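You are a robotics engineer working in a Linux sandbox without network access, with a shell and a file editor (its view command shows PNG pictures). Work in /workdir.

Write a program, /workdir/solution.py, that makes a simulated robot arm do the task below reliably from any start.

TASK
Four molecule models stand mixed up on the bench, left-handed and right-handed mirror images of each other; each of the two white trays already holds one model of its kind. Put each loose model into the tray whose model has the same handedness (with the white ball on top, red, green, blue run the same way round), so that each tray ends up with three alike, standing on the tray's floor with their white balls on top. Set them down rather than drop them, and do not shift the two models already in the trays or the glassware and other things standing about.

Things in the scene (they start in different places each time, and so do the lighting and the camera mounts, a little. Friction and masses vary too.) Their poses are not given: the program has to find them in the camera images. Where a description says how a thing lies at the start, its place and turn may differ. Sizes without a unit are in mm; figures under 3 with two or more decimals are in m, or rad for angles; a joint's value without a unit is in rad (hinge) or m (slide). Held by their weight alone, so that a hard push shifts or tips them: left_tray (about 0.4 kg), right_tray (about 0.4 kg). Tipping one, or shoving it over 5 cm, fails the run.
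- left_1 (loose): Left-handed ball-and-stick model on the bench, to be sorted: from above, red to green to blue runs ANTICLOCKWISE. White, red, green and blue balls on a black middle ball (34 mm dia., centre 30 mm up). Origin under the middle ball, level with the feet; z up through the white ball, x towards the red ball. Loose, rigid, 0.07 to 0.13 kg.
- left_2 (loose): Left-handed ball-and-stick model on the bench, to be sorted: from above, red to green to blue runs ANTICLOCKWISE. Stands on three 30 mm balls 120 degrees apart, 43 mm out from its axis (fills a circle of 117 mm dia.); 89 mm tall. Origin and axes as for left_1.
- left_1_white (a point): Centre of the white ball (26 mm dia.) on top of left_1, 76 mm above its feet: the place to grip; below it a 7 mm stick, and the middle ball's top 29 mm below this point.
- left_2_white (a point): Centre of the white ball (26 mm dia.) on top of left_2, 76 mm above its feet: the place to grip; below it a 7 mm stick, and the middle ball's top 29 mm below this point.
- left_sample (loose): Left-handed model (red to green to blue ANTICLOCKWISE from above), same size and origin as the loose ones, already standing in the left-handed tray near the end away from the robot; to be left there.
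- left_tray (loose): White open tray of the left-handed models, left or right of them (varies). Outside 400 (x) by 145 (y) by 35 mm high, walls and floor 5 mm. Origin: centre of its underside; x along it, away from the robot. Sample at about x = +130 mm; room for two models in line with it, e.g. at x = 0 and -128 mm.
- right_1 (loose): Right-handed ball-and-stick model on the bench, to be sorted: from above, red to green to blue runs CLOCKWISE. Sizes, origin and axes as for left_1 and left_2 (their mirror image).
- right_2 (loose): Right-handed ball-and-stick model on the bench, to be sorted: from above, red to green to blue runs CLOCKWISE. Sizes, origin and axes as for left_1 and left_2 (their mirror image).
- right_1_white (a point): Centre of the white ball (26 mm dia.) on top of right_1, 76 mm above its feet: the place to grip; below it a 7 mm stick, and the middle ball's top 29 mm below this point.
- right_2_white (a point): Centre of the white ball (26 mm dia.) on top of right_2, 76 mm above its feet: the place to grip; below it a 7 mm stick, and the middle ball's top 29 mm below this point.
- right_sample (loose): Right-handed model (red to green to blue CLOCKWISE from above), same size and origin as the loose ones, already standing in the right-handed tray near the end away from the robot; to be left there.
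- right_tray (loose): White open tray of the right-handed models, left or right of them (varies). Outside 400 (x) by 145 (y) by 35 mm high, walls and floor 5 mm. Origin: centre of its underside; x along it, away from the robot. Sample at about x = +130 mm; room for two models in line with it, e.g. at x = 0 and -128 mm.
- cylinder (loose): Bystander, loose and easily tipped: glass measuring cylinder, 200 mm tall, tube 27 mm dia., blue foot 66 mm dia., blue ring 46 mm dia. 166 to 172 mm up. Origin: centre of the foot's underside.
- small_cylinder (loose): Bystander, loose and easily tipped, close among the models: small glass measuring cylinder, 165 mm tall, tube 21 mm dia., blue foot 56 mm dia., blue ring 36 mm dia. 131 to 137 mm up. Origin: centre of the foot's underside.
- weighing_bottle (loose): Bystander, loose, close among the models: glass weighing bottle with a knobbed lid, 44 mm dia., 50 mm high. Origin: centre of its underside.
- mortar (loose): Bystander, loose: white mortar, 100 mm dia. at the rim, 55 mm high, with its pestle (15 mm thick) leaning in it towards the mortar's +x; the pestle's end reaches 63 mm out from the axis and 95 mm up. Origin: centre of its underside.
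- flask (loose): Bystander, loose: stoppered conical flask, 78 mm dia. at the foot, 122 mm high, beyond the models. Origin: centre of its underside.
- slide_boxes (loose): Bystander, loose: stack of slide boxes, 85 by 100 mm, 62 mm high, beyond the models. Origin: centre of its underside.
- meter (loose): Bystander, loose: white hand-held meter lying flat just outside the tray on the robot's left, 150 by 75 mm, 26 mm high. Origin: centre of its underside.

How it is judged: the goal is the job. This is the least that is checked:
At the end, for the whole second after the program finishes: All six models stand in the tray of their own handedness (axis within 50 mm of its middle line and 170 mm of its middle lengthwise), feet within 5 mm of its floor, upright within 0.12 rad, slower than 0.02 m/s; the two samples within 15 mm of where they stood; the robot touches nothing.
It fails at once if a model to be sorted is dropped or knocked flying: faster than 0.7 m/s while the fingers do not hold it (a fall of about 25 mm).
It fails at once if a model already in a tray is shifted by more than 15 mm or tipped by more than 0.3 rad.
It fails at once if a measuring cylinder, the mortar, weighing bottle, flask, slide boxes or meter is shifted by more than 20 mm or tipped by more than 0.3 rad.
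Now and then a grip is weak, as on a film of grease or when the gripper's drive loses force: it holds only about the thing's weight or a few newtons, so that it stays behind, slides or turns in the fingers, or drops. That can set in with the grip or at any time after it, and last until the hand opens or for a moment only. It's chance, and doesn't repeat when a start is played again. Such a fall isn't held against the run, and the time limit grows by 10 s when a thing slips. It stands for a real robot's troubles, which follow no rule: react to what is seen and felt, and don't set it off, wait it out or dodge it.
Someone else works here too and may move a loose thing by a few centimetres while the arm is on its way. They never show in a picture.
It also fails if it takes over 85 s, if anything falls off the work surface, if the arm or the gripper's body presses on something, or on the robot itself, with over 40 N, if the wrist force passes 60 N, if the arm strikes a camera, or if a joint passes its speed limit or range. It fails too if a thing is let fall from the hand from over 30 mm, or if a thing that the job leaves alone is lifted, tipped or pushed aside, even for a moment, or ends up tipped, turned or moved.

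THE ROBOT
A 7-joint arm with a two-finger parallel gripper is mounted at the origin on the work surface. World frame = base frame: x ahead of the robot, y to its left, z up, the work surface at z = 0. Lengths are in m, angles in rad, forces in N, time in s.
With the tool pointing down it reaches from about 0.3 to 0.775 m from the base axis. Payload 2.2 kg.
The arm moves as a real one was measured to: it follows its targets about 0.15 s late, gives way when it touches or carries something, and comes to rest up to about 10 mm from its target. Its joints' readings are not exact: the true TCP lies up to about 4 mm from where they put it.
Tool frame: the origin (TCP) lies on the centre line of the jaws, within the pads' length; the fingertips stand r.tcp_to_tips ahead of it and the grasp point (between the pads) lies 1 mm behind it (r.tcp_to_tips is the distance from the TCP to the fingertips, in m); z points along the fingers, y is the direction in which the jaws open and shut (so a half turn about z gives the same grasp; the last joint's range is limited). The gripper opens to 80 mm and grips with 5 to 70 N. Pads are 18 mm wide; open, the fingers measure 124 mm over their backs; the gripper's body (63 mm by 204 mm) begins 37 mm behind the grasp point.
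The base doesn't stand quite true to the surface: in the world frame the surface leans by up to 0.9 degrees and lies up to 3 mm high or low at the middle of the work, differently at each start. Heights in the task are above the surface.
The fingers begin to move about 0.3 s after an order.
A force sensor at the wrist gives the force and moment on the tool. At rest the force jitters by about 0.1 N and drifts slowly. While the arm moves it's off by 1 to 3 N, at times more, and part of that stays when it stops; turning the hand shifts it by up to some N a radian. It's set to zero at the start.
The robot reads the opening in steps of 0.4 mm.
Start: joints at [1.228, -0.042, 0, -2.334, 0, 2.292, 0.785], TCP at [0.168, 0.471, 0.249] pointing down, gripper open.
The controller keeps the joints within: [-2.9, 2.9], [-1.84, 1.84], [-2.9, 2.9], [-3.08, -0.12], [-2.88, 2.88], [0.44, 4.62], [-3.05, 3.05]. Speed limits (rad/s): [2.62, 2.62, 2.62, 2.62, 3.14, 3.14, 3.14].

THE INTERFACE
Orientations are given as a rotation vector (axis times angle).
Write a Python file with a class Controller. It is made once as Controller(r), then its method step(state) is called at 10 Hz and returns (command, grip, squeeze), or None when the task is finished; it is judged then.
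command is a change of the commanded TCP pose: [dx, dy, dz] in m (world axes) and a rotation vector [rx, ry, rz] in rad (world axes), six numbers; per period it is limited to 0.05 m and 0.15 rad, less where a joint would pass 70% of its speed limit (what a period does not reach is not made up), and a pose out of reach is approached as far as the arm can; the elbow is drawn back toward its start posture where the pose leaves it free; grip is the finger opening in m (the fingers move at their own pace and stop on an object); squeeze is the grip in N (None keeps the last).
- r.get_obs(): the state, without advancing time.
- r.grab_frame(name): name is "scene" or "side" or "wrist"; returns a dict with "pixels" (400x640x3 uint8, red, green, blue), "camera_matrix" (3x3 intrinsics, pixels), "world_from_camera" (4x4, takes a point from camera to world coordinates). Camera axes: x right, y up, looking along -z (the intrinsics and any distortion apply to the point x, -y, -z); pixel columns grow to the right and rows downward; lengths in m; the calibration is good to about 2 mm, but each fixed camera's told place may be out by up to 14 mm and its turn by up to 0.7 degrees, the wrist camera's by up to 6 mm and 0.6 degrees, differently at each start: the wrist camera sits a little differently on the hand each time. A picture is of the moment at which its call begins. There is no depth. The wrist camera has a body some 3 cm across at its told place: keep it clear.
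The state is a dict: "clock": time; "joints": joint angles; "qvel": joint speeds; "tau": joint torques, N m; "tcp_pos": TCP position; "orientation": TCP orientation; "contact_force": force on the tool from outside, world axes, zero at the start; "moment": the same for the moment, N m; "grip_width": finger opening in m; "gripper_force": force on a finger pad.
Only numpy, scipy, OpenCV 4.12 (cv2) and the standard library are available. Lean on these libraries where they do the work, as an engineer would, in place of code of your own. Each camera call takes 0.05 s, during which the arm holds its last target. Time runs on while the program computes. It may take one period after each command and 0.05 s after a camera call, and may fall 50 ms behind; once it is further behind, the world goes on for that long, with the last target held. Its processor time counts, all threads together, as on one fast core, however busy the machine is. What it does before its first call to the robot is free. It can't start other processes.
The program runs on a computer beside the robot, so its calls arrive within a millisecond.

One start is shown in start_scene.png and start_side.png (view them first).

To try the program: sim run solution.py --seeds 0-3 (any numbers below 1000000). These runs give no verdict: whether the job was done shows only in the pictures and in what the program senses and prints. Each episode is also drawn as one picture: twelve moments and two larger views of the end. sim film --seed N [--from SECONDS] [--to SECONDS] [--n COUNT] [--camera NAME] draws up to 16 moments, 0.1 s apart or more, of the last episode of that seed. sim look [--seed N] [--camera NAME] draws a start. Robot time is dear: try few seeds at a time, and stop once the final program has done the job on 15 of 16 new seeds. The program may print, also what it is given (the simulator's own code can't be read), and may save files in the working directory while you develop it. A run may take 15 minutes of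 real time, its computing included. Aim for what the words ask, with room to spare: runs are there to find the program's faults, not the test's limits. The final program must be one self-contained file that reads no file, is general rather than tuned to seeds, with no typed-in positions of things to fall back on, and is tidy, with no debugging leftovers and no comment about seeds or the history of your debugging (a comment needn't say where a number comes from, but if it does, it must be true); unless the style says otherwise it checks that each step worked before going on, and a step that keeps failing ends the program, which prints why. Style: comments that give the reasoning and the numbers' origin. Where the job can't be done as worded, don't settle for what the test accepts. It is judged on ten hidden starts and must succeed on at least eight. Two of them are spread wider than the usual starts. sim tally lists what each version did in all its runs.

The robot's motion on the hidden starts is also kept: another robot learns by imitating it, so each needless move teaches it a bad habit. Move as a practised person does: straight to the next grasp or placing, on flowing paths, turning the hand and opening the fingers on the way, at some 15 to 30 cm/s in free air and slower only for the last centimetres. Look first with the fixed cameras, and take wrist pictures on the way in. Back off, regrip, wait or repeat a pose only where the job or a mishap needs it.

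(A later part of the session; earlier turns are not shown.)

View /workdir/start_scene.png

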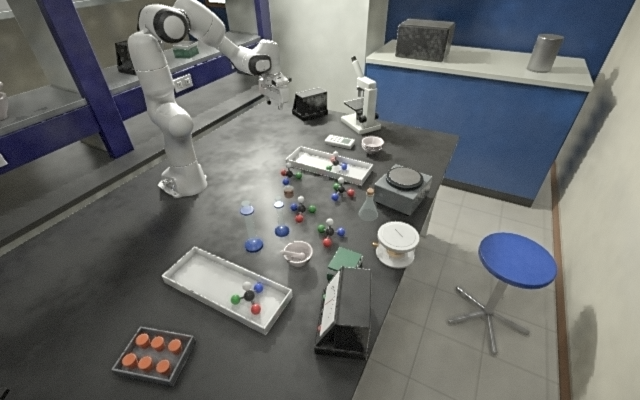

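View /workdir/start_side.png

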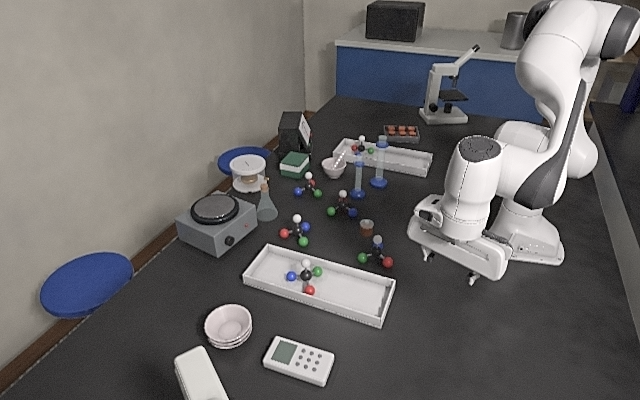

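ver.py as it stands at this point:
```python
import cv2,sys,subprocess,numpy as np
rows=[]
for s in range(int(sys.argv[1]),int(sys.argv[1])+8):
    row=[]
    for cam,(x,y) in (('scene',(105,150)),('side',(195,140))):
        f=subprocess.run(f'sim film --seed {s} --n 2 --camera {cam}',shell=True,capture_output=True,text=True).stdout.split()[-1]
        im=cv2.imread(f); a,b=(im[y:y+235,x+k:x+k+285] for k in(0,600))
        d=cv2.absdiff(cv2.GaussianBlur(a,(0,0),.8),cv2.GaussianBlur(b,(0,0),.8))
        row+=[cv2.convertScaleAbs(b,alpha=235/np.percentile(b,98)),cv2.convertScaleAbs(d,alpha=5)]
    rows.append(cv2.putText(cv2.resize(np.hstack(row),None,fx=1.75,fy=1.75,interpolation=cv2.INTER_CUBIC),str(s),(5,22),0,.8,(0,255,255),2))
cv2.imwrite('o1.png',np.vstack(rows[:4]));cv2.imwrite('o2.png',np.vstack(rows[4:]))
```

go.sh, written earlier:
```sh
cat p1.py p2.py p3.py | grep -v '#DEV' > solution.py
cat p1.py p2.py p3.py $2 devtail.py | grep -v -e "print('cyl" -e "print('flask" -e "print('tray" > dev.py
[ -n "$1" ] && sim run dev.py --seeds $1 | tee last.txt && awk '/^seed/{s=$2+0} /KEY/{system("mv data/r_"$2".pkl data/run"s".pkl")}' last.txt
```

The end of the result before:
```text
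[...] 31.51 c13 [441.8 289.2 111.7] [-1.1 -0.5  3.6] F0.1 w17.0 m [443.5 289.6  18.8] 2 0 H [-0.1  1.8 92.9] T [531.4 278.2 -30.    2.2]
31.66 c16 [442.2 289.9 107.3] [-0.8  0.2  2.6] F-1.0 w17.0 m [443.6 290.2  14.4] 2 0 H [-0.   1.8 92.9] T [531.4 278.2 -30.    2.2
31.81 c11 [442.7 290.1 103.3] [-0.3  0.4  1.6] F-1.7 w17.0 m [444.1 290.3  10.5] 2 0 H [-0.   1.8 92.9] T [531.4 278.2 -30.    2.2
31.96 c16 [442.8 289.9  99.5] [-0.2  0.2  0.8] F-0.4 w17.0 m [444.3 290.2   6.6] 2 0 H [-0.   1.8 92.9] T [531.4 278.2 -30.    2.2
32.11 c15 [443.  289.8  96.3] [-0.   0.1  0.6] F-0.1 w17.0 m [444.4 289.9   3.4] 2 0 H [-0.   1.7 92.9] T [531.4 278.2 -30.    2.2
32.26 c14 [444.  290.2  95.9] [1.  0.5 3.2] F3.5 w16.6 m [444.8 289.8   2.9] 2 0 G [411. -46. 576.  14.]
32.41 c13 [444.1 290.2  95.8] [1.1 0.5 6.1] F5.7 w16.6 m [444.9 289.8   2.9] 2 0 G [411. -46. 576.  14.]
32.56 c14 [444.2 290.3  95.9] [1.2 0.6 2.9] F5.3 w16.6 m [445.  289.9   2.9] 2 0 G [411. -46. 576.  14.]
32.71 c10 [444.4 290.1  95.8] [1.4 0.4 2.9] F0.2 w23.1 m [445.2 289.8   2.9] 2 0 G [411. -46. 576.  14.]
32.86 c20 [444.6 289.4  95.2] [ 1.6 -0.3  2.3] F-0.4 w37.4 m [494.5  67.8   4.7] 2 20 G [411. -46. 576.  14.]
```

```bash
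cd /workdir && bash go.sh; grep -n -i -E "DEV|seed|debug" solution.py; md5sum solution.py; sim run solution.py --seeds 2000-2007 2>&1 | grep -v drawn; sim tally | tail -1; python3 ver.py 2000
```

View /workdir/o1.png

View /workdir/o2.png

```text
7fb887ef3cf448189435a97d734c2072  solution.py
seed 2000: ran (38.28 s, 0.53 s of it while the program computed)
  peaks (forces smoothed over 0.04 s; joint_speed as a share of its limit): {'wrist_N': 13.82, 'joint_speed': 0.35}; upsets: ['left_1 was moved 18 mm at 2.8 s']
  printed:
    All models stand in their trays.
seed 2001: ran (37.86 s, 0.41 s of it while the program computed)
  peaks (forces smoothed over 0.04 s; joint_speed as a share of its limit): {'wrist_N': 10.09, 'joint_speed': 0.35}
  printed:
    20.8 s, trouble with a model: the grip was giving way, so it was put back
    All models stand in their trays.
seed 2002: ran (33.74 s, 0.34 s of it while the program computed)
  peaks (forces smoothed over 0.04 s; joint_speed as a share of its limit): {'wrist_N': 8.75, 'joint_speed': 0.32}
  printed:
    All models stand in their trays.
seed 2003: ran (34.03 s, 0.33 s of it while the program computed)
  peaks (forces smoothed over 0.04 s; joint_speed as a share of its limit): {'wrist_N': 11.84, 'joint_speed': 0.38}
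  printed:
    26.8 s, trouble with a model: the grip was giving way, so it was put back
    All models stand in their trays.
seed 2004: ran (35.45 s, 0.4 s of it while the program computed)
  peaks (forces smoothed over 0.04 s; joint_speed as a share of its limit): {'wrist_N': 7.04, 'joint_speed': 0.41}; upsets: ['left_1 was moved 35 mm at 3.6 s']
  printed:
    All models stand in their trays.
seed 2005: ran (37.06 s, 0.36 s of it while the program computed)
  peaks (forces smoothed over 0.04 s; joint_speed as a share of its limit): {'wrist_N': 11.72, 'joint_speed': 0.4}; upsets: ['left_1 was moved 27 mm at 11.7 s']
  printed:
    All models stand in their trays.
seed 2006: ran (36.08 s, 0.33 s of it while the program computed)
  peaks (forces smoothed over 0.04 s; joint_speed as a share of its limit): {'wrist_N': 10.02, 'joint_speed': 0.47}; upsets: ['left_1 was moved 24 mm at 2.9 s']
  printed:
    27.4 s, trouble with a model: it slipped out of the fingers
    All models stand in their trays.
seed 2007: ran (42.73 s, 0.33 s of it while the program computed)
  peaks (forces smoothed over 0.04 s; joint_speed as a share of its limit): {'wrist_N': 7.87, 'joint_speed': 0.42}; upsets: ['left_1 was moved 34 mm at 7.4 s']
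  printed:
    31.9 s, trouble with a model: the grip was giving way, so it was put back
    34.6 s, trouble with a model: the grip was giving way, so it was put back
    All models stand in their trays.
8 run
version 18, solution.py as it stands: 8 runs, on seeds 2000-2007; peak wrist force 14 N, highest fall 0 mm, largest shift of a thing to be left alone 0 mm
```

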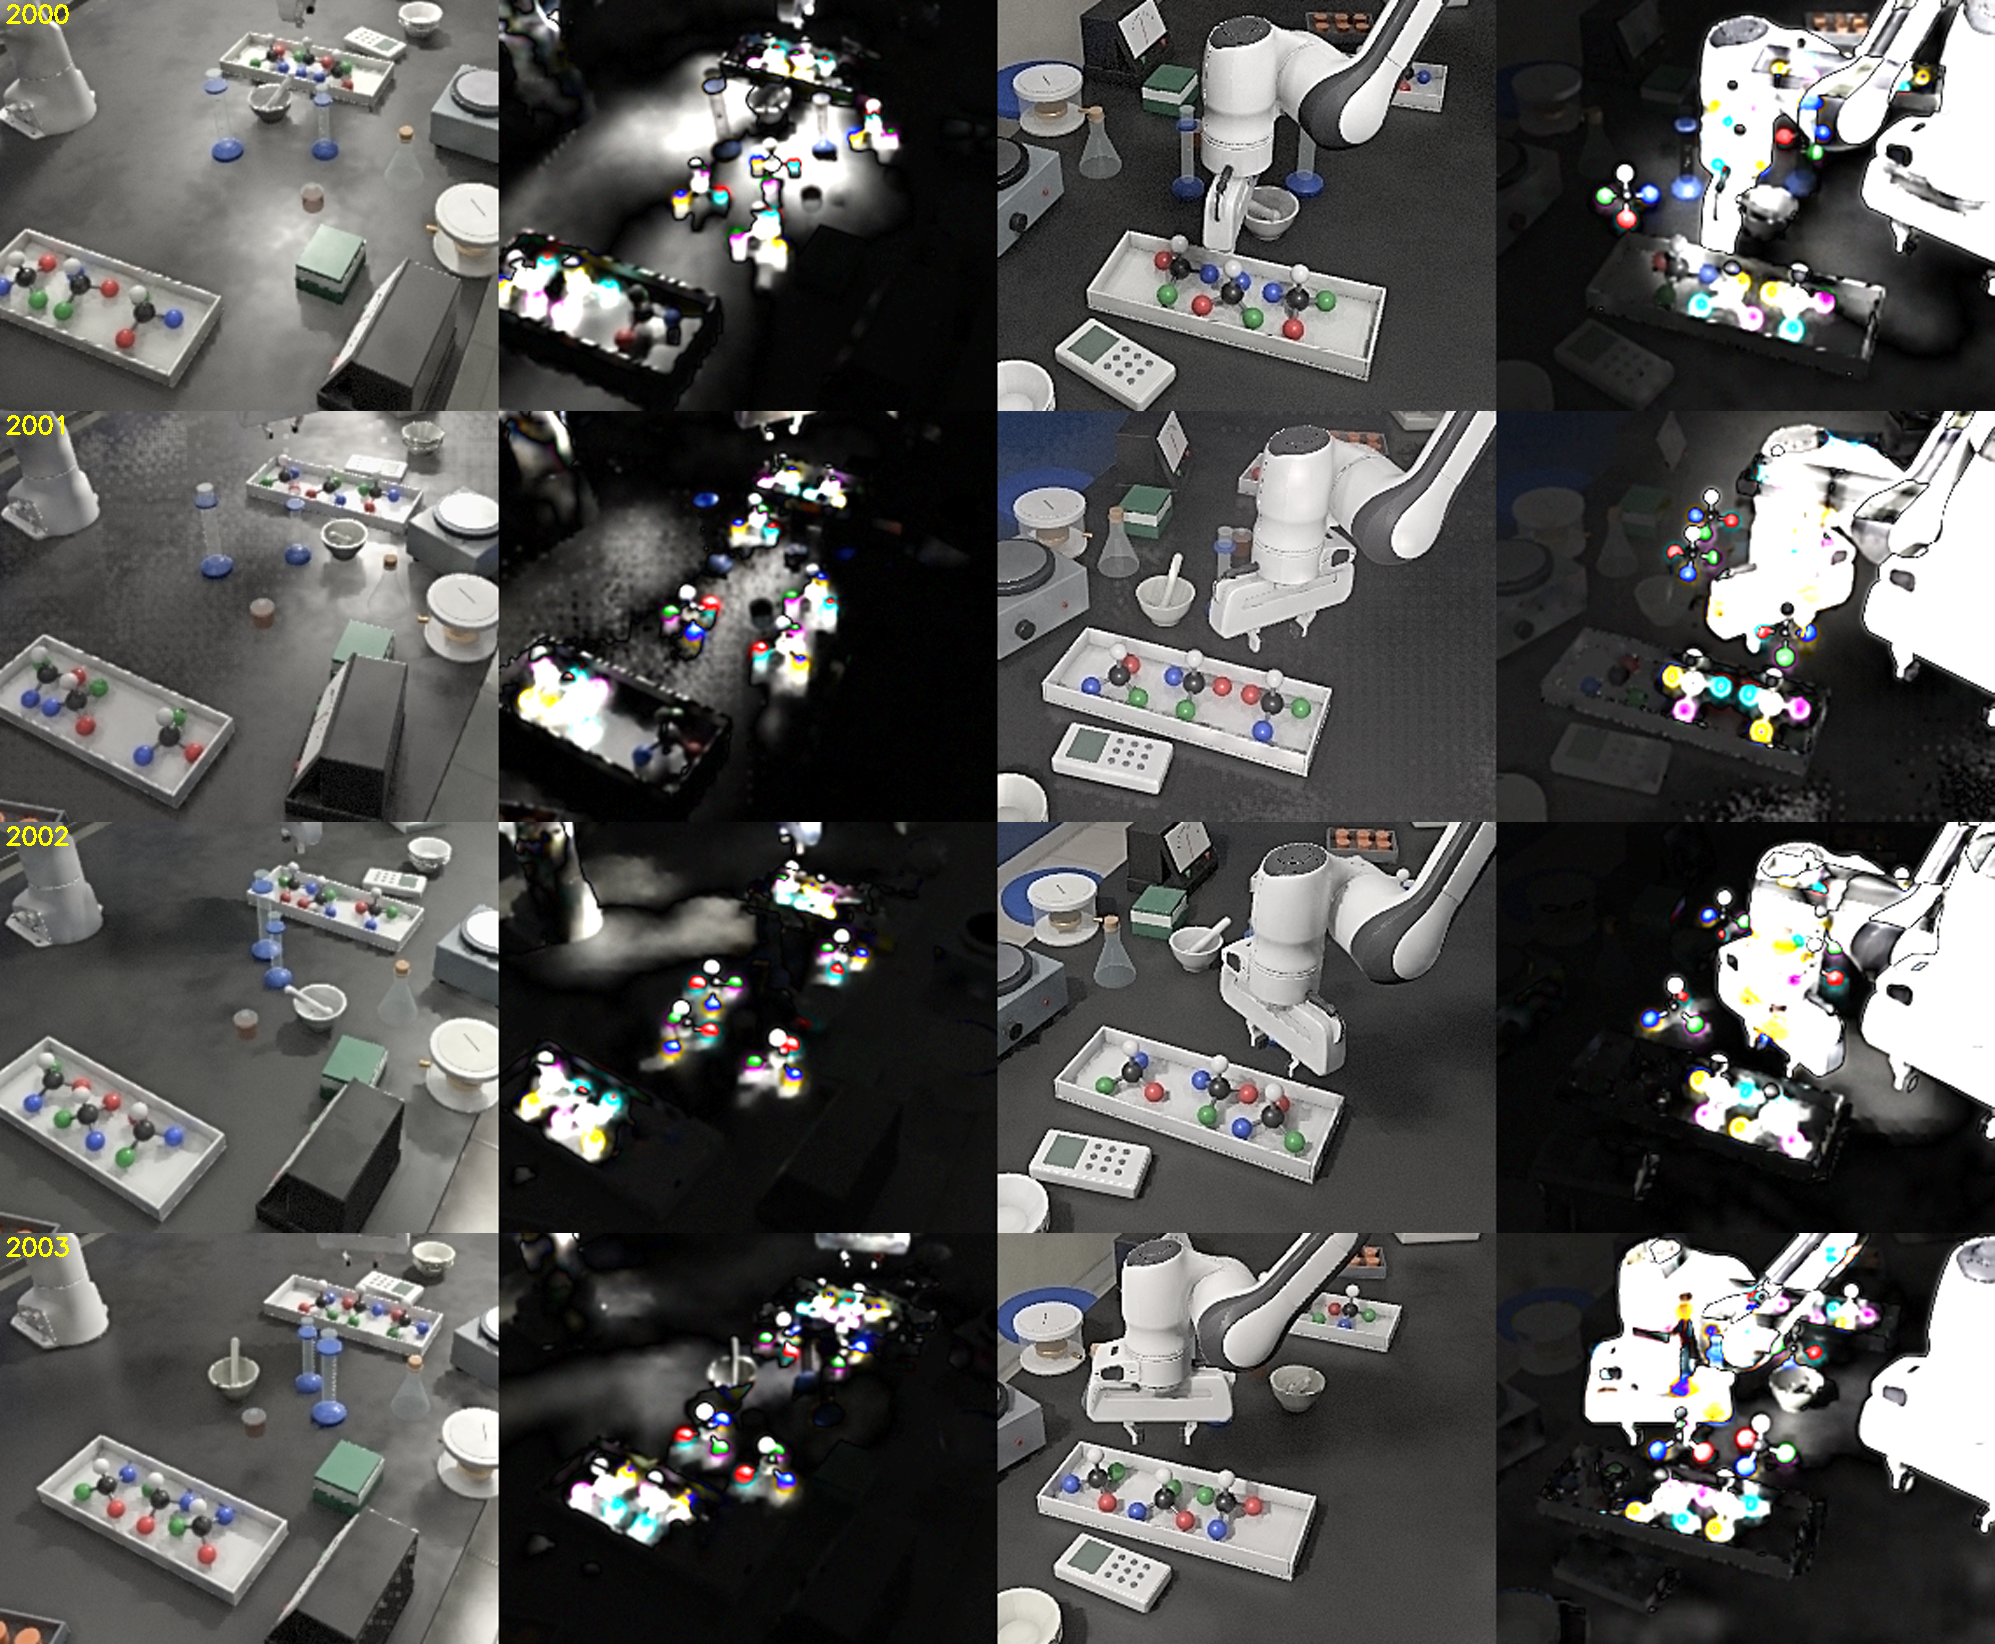

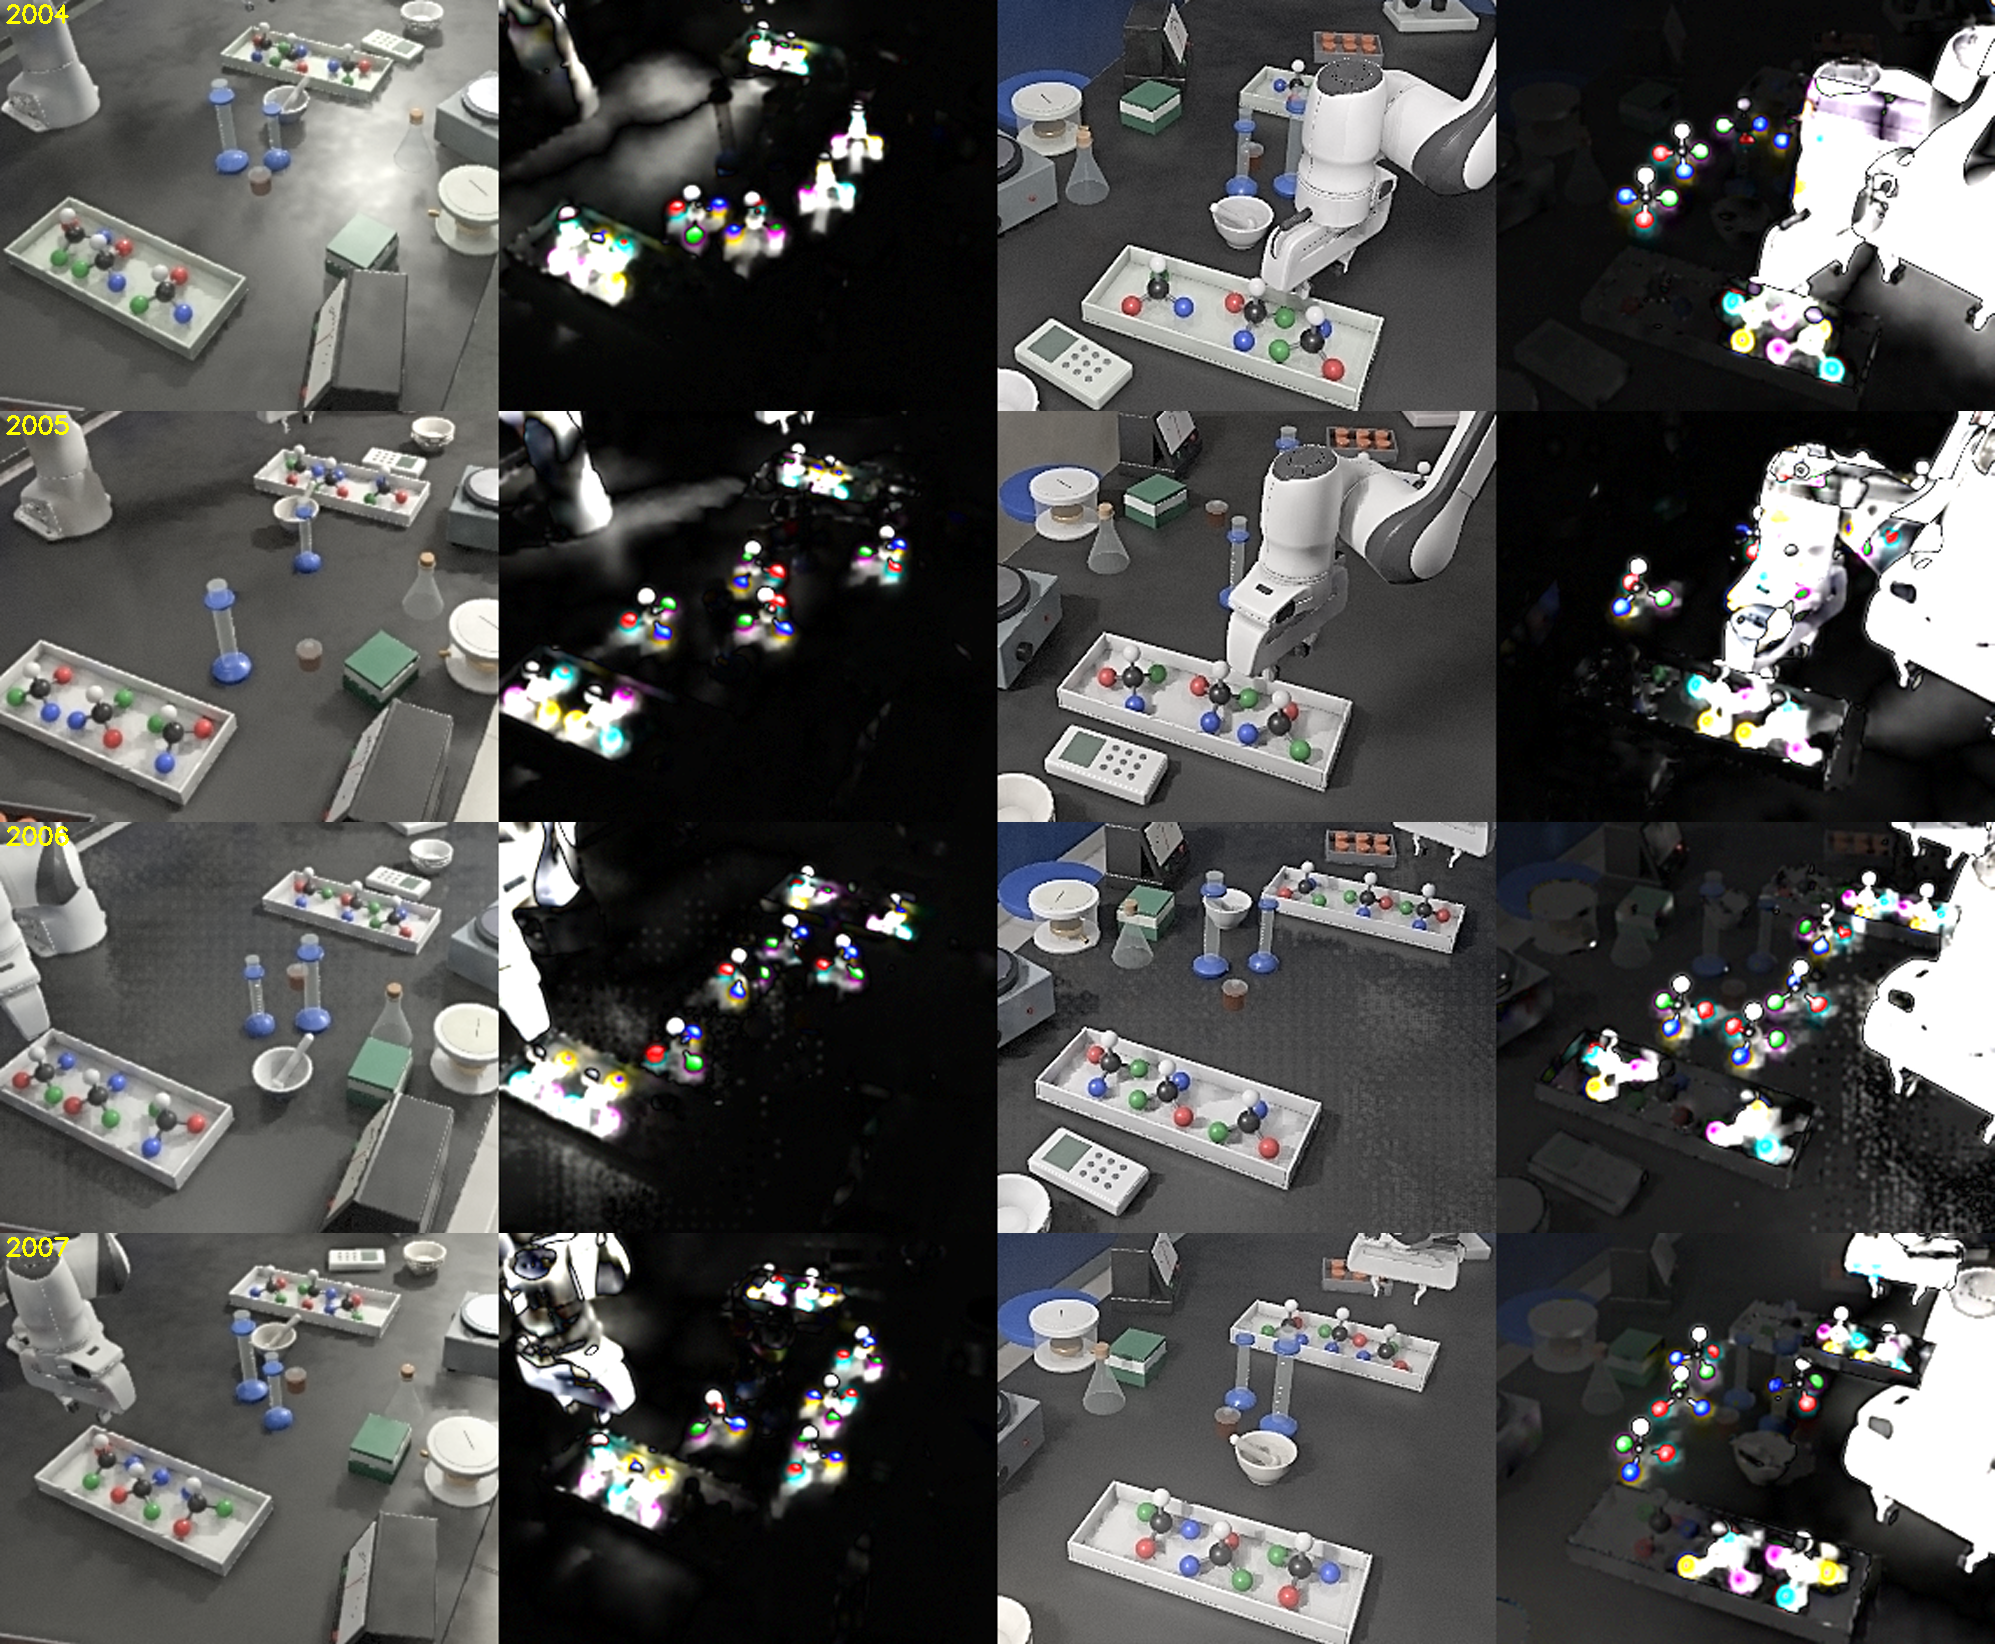

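```bash
cd /workdir && sim run solution.py --seeds 2008-2015 2>&1 | grep -v drawn; sim tally | tail -1; python3 ver.py 2008; md5sum solution.py
```

View /workdir/o1.png

View /workdir/o2.png

```text
seed 2008: ran (35.16 s, 0.41 s of it while the program computed)
  peaks (forces smoothed over 0.04 s; joint_speed as a share of its limit): {'wrist_N': 13.6, 'joint_speed': 0.47}
  printed:
    All models stand in their trays.
seed 2009: ran (37.28 s, 0.42 s of it while the program computed)
  peaks (forces smoothed over 0.04 s; joint_speed as a share of its limit): {'wrist_N': 12.59, 'joint_speed': 0.4}; upsets: ['left_1 was moved 31 mm at 7.7 s']
  printed:
    All models stand in their trays.
seed 2010: ran (34.99 s, 0.39 s of it while the program computed)
  peaks (forces smoothed over 0.04 s; joint_speed as a share of its limit): {'wrist_N': 10.25, 'joint_speed': 0.43}
  printed:
    All models stand in their trays.
seed 2011: ran (32.24 s, 0.34 s of it while the program computed)
  peaks (forces smoothed over 0.04 s; joint_speed as a share of its limit): {'wrist_N': 6.06, 'joint_speed': 0.35}; upsets: ['left_1 was moved 30 mm at 9.5 s']
  printed:
    All models stand in their trays.
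seed 2012: ran (34.94 s, 0.34 s of it while the program computed)
  peaks (forces smoothed over 0.04 s; joint_speed as a share of its limit): {'wrist_N': 12.45, 'joint_speed': 0.42}
  printed:
    All models stand in their trays.
seed 2013: ran (35.81 s, 0.46 s of it while the program computed)
  peaks (forces smoothed over 0.04 s; joint_speed as a share of its limit): {'wrist_N': 9.82, 'joint_speed': 0.37}; upsets: ['left_1 was moved 24 mm at 3.0 s']
  printed:
    All models stand in their trays.
seed 2014: ran (36.35 s, 0.4 s of it while the program computed)
  peaks (forces smoothed over 0.04 s; joint_speed as a share of its limit): {'wrist_N': 11.97, 'joint_speed': 0.45}; upsets: ['left_1 was moved 28 mm at 3.2 s']
  printed:
    All models stand in their trays.
seed 2015: ran (35.14 s, 0.39 s of it while the program computed)
  peaks (forces smoothed over 0.04 s; joint_speed as a share of its limit): {'wrist_N': 11.86, 'joint_speed': 0.35}; upsets: ['left_1 was moved 31 mm at 10.2 s']
  printed:
    All models stand in their trays.
8 run
version 18, solution.py as it stands: 16 runs, on seeds 2000-2015; peak wrist force 14 N, highest fall 0 mm, largest shift of a thing to be left alone 0 mm
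7fb887ef3cf448189435a97d734c2072  solution.py
```

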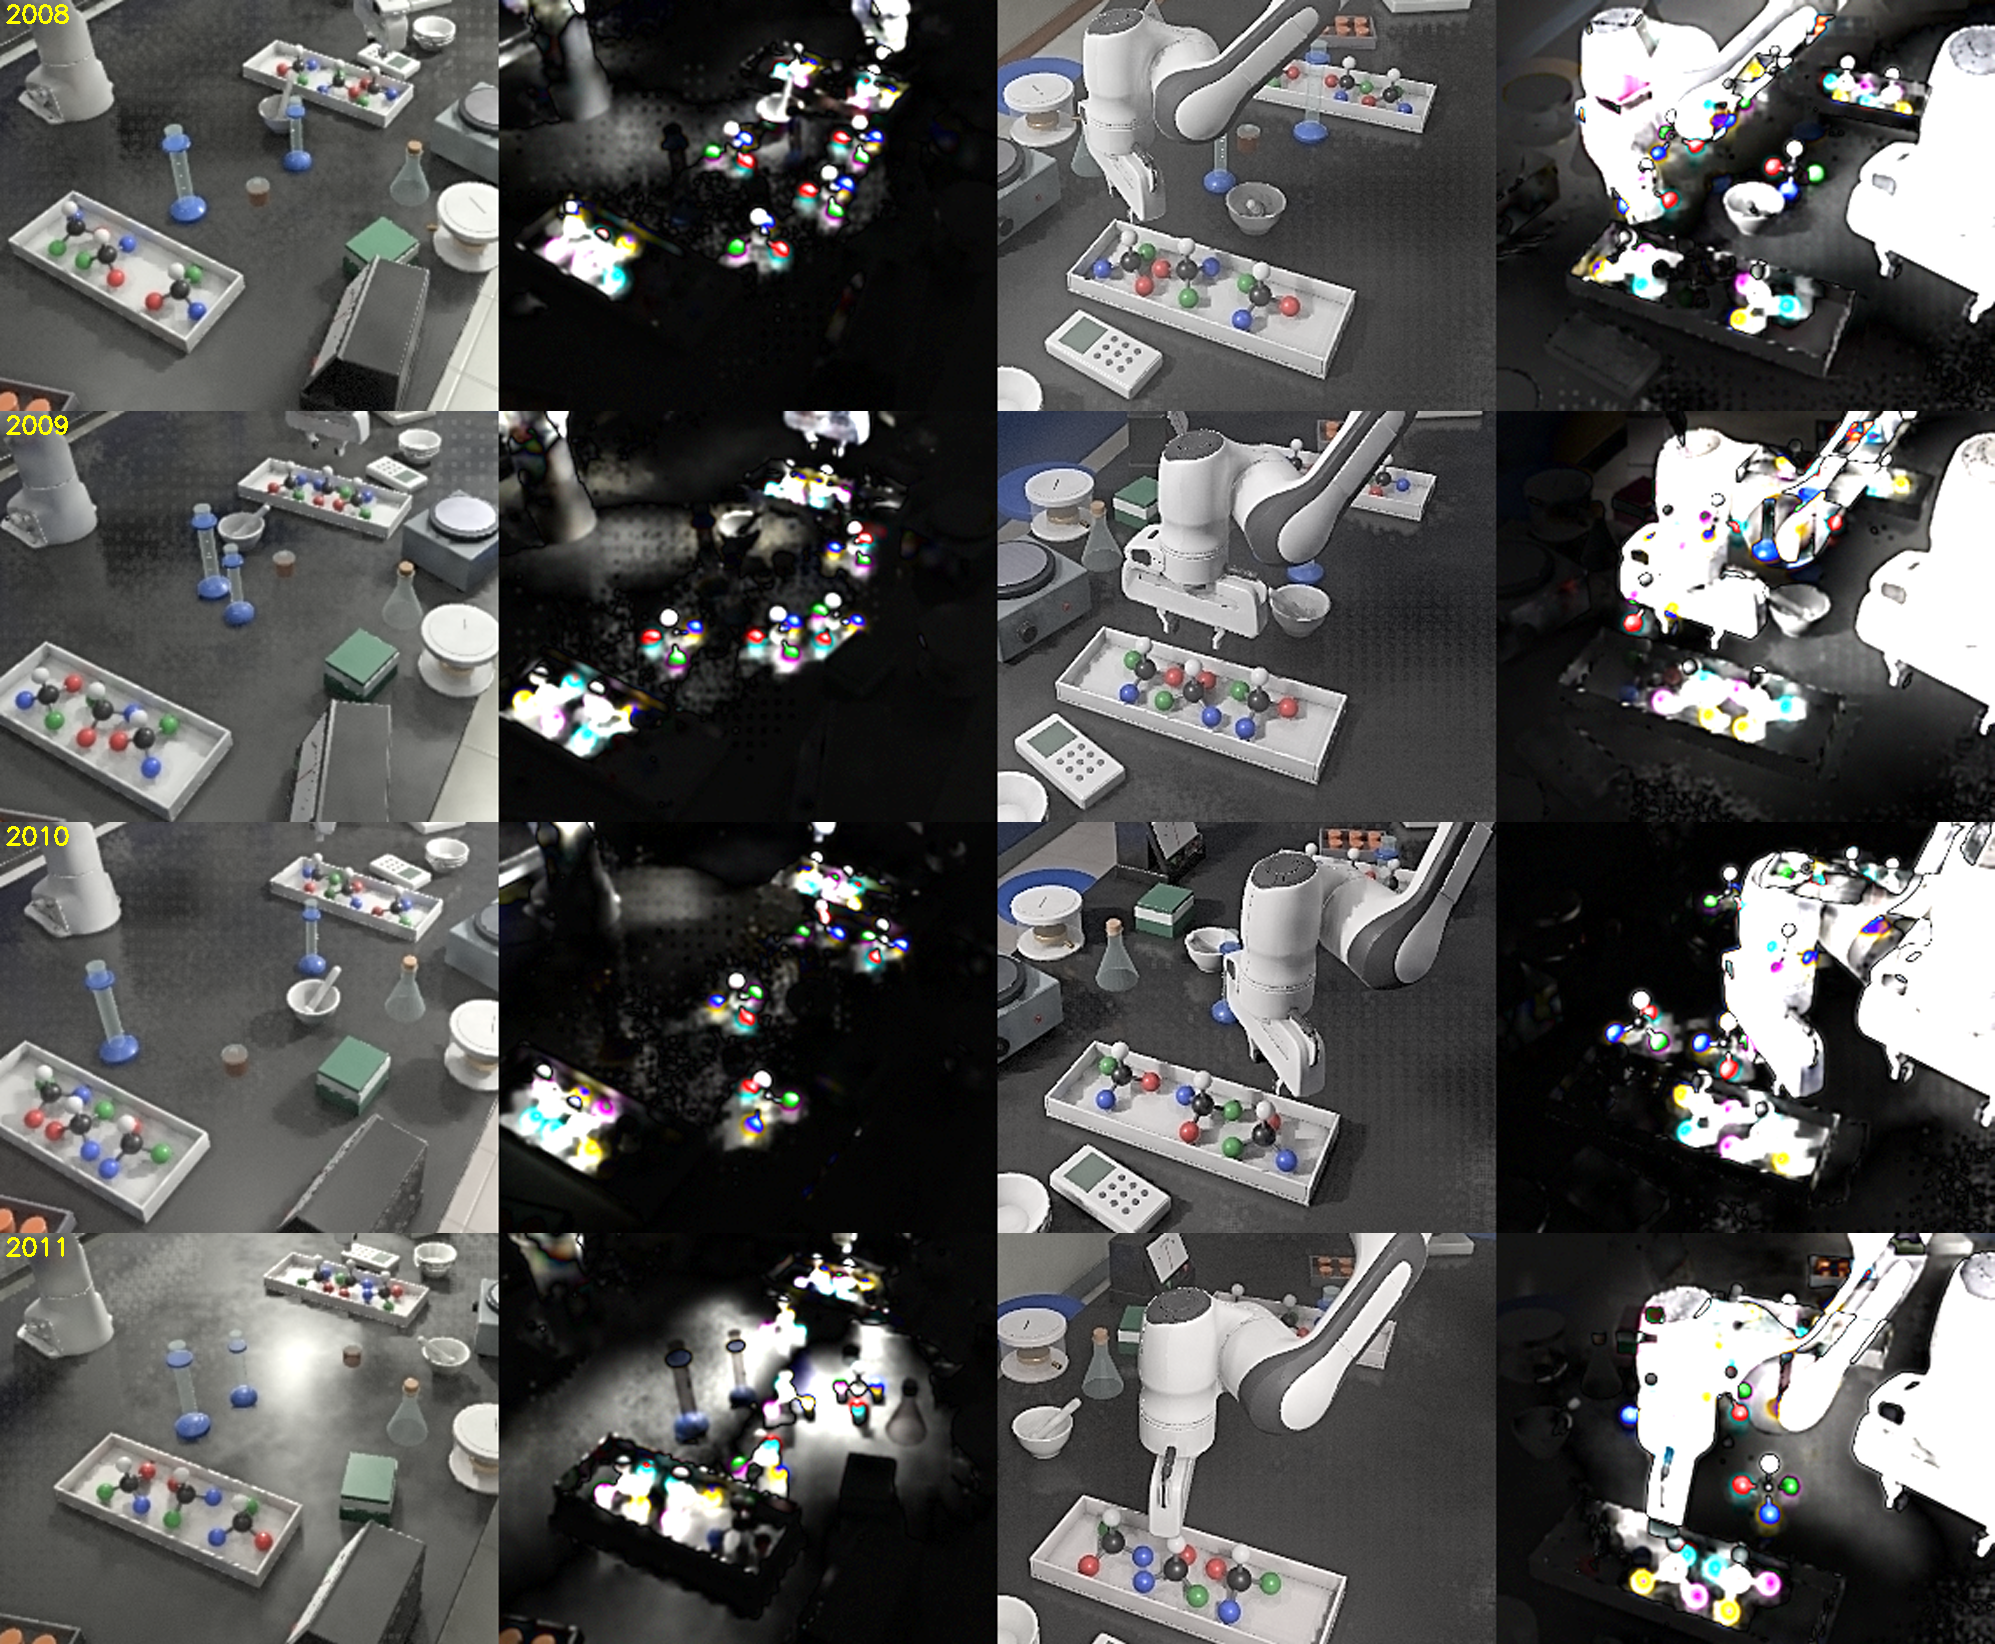

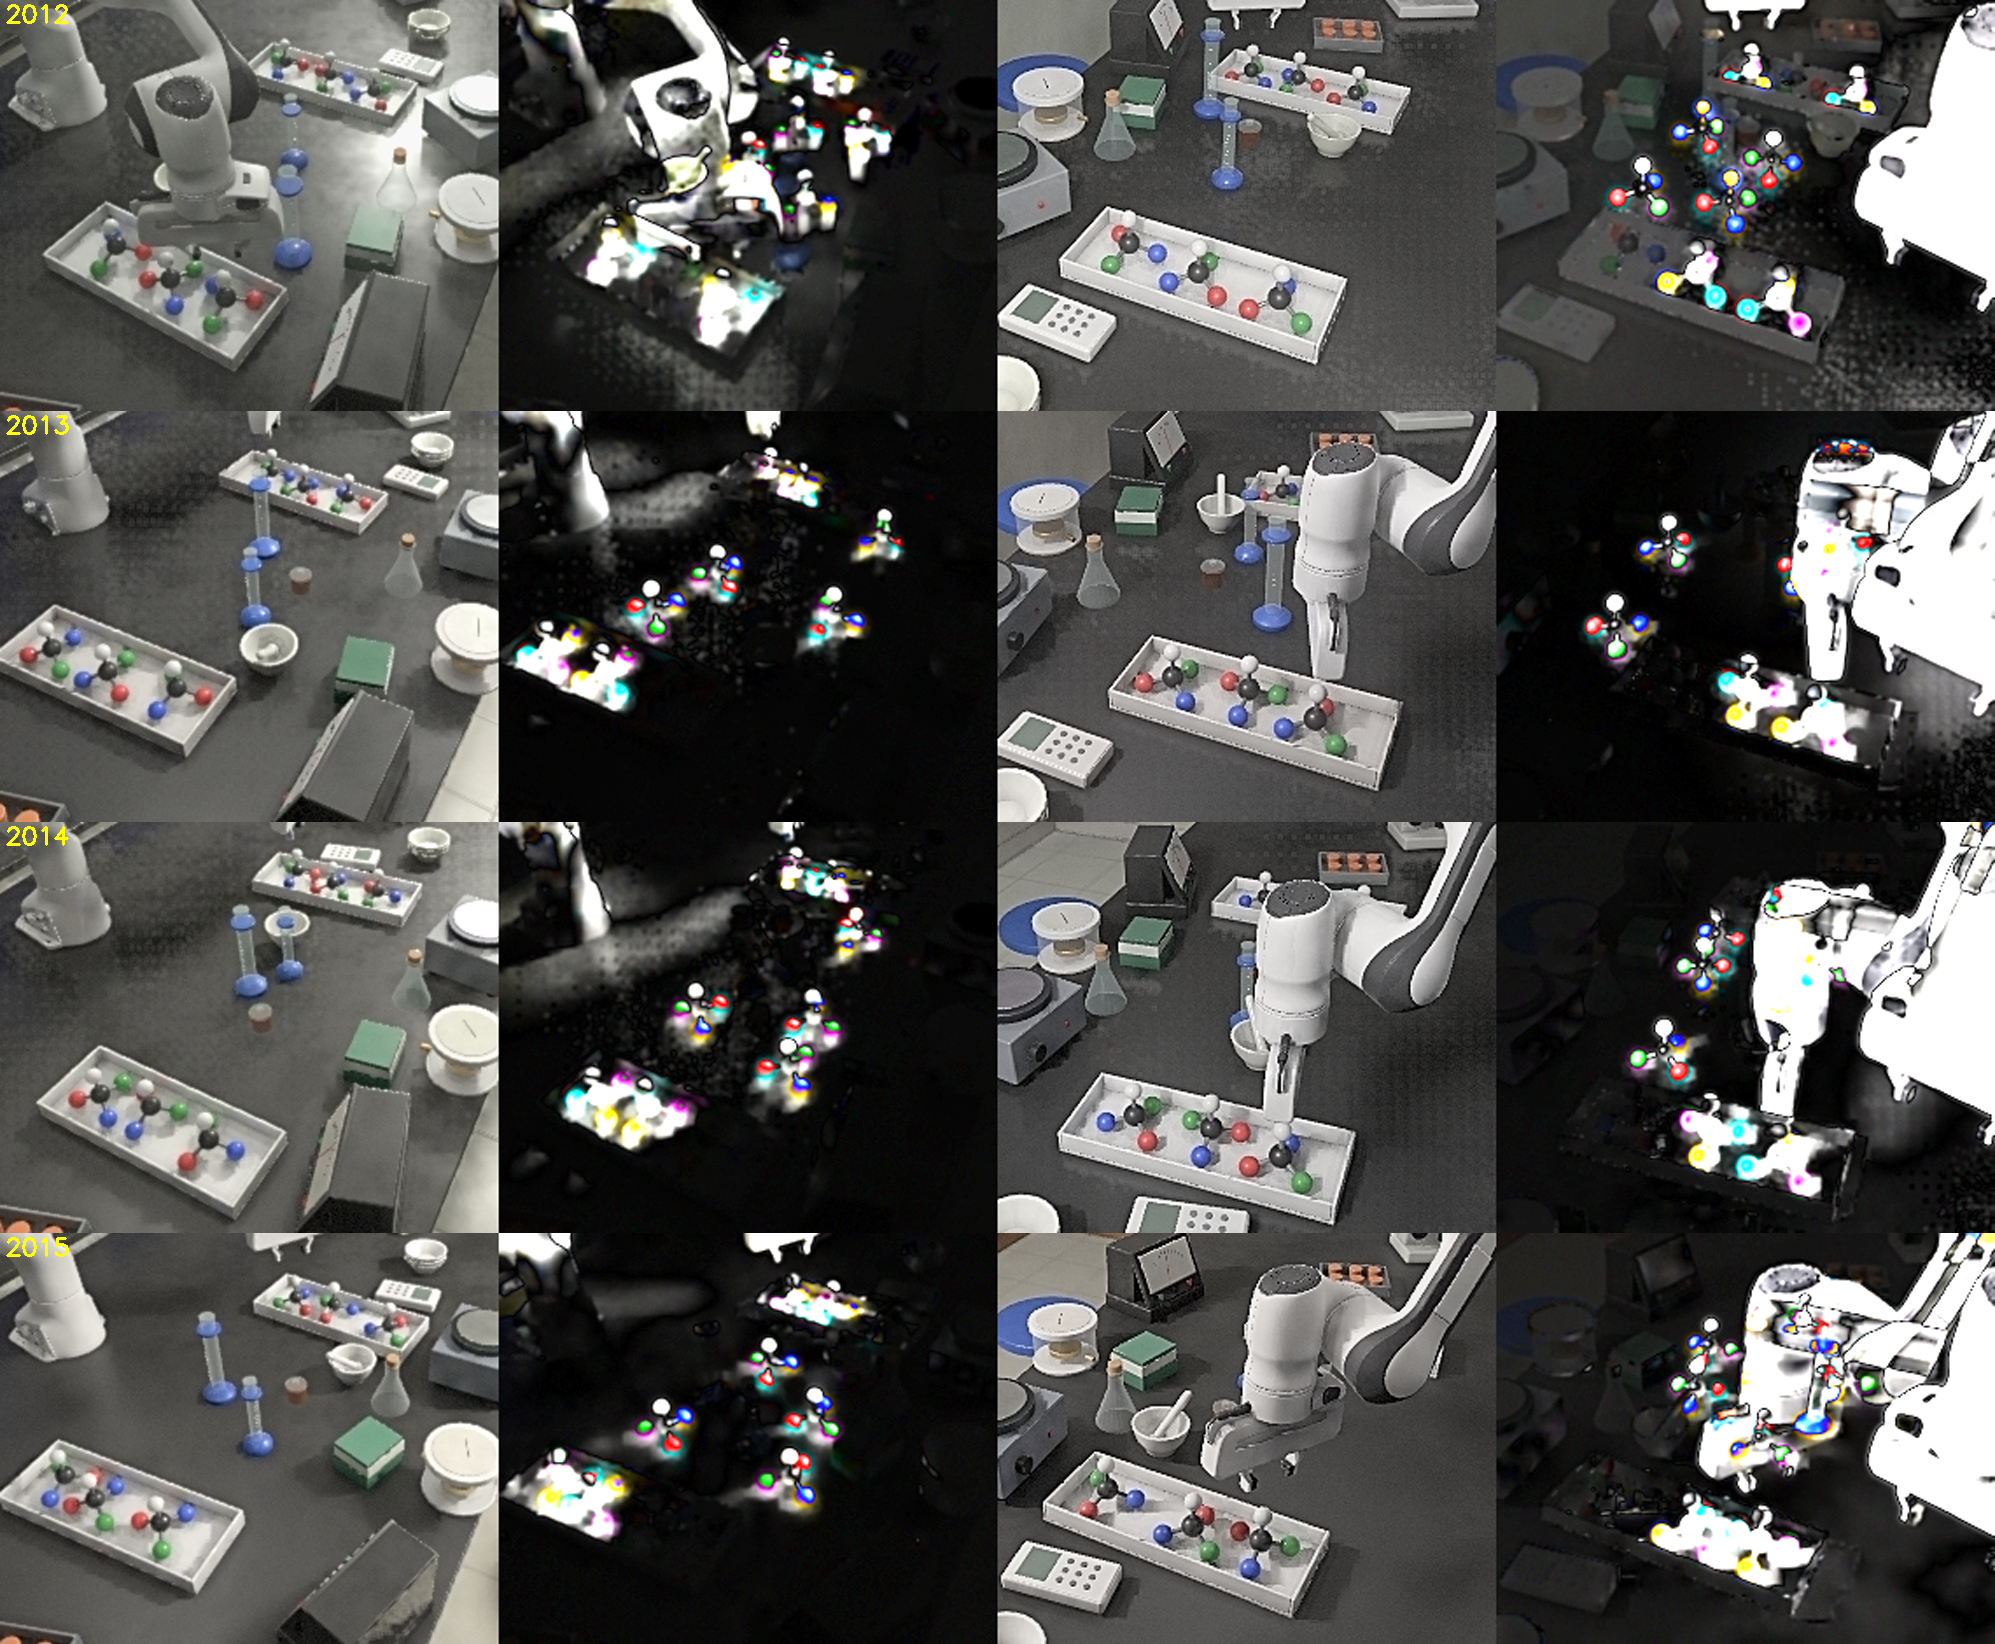

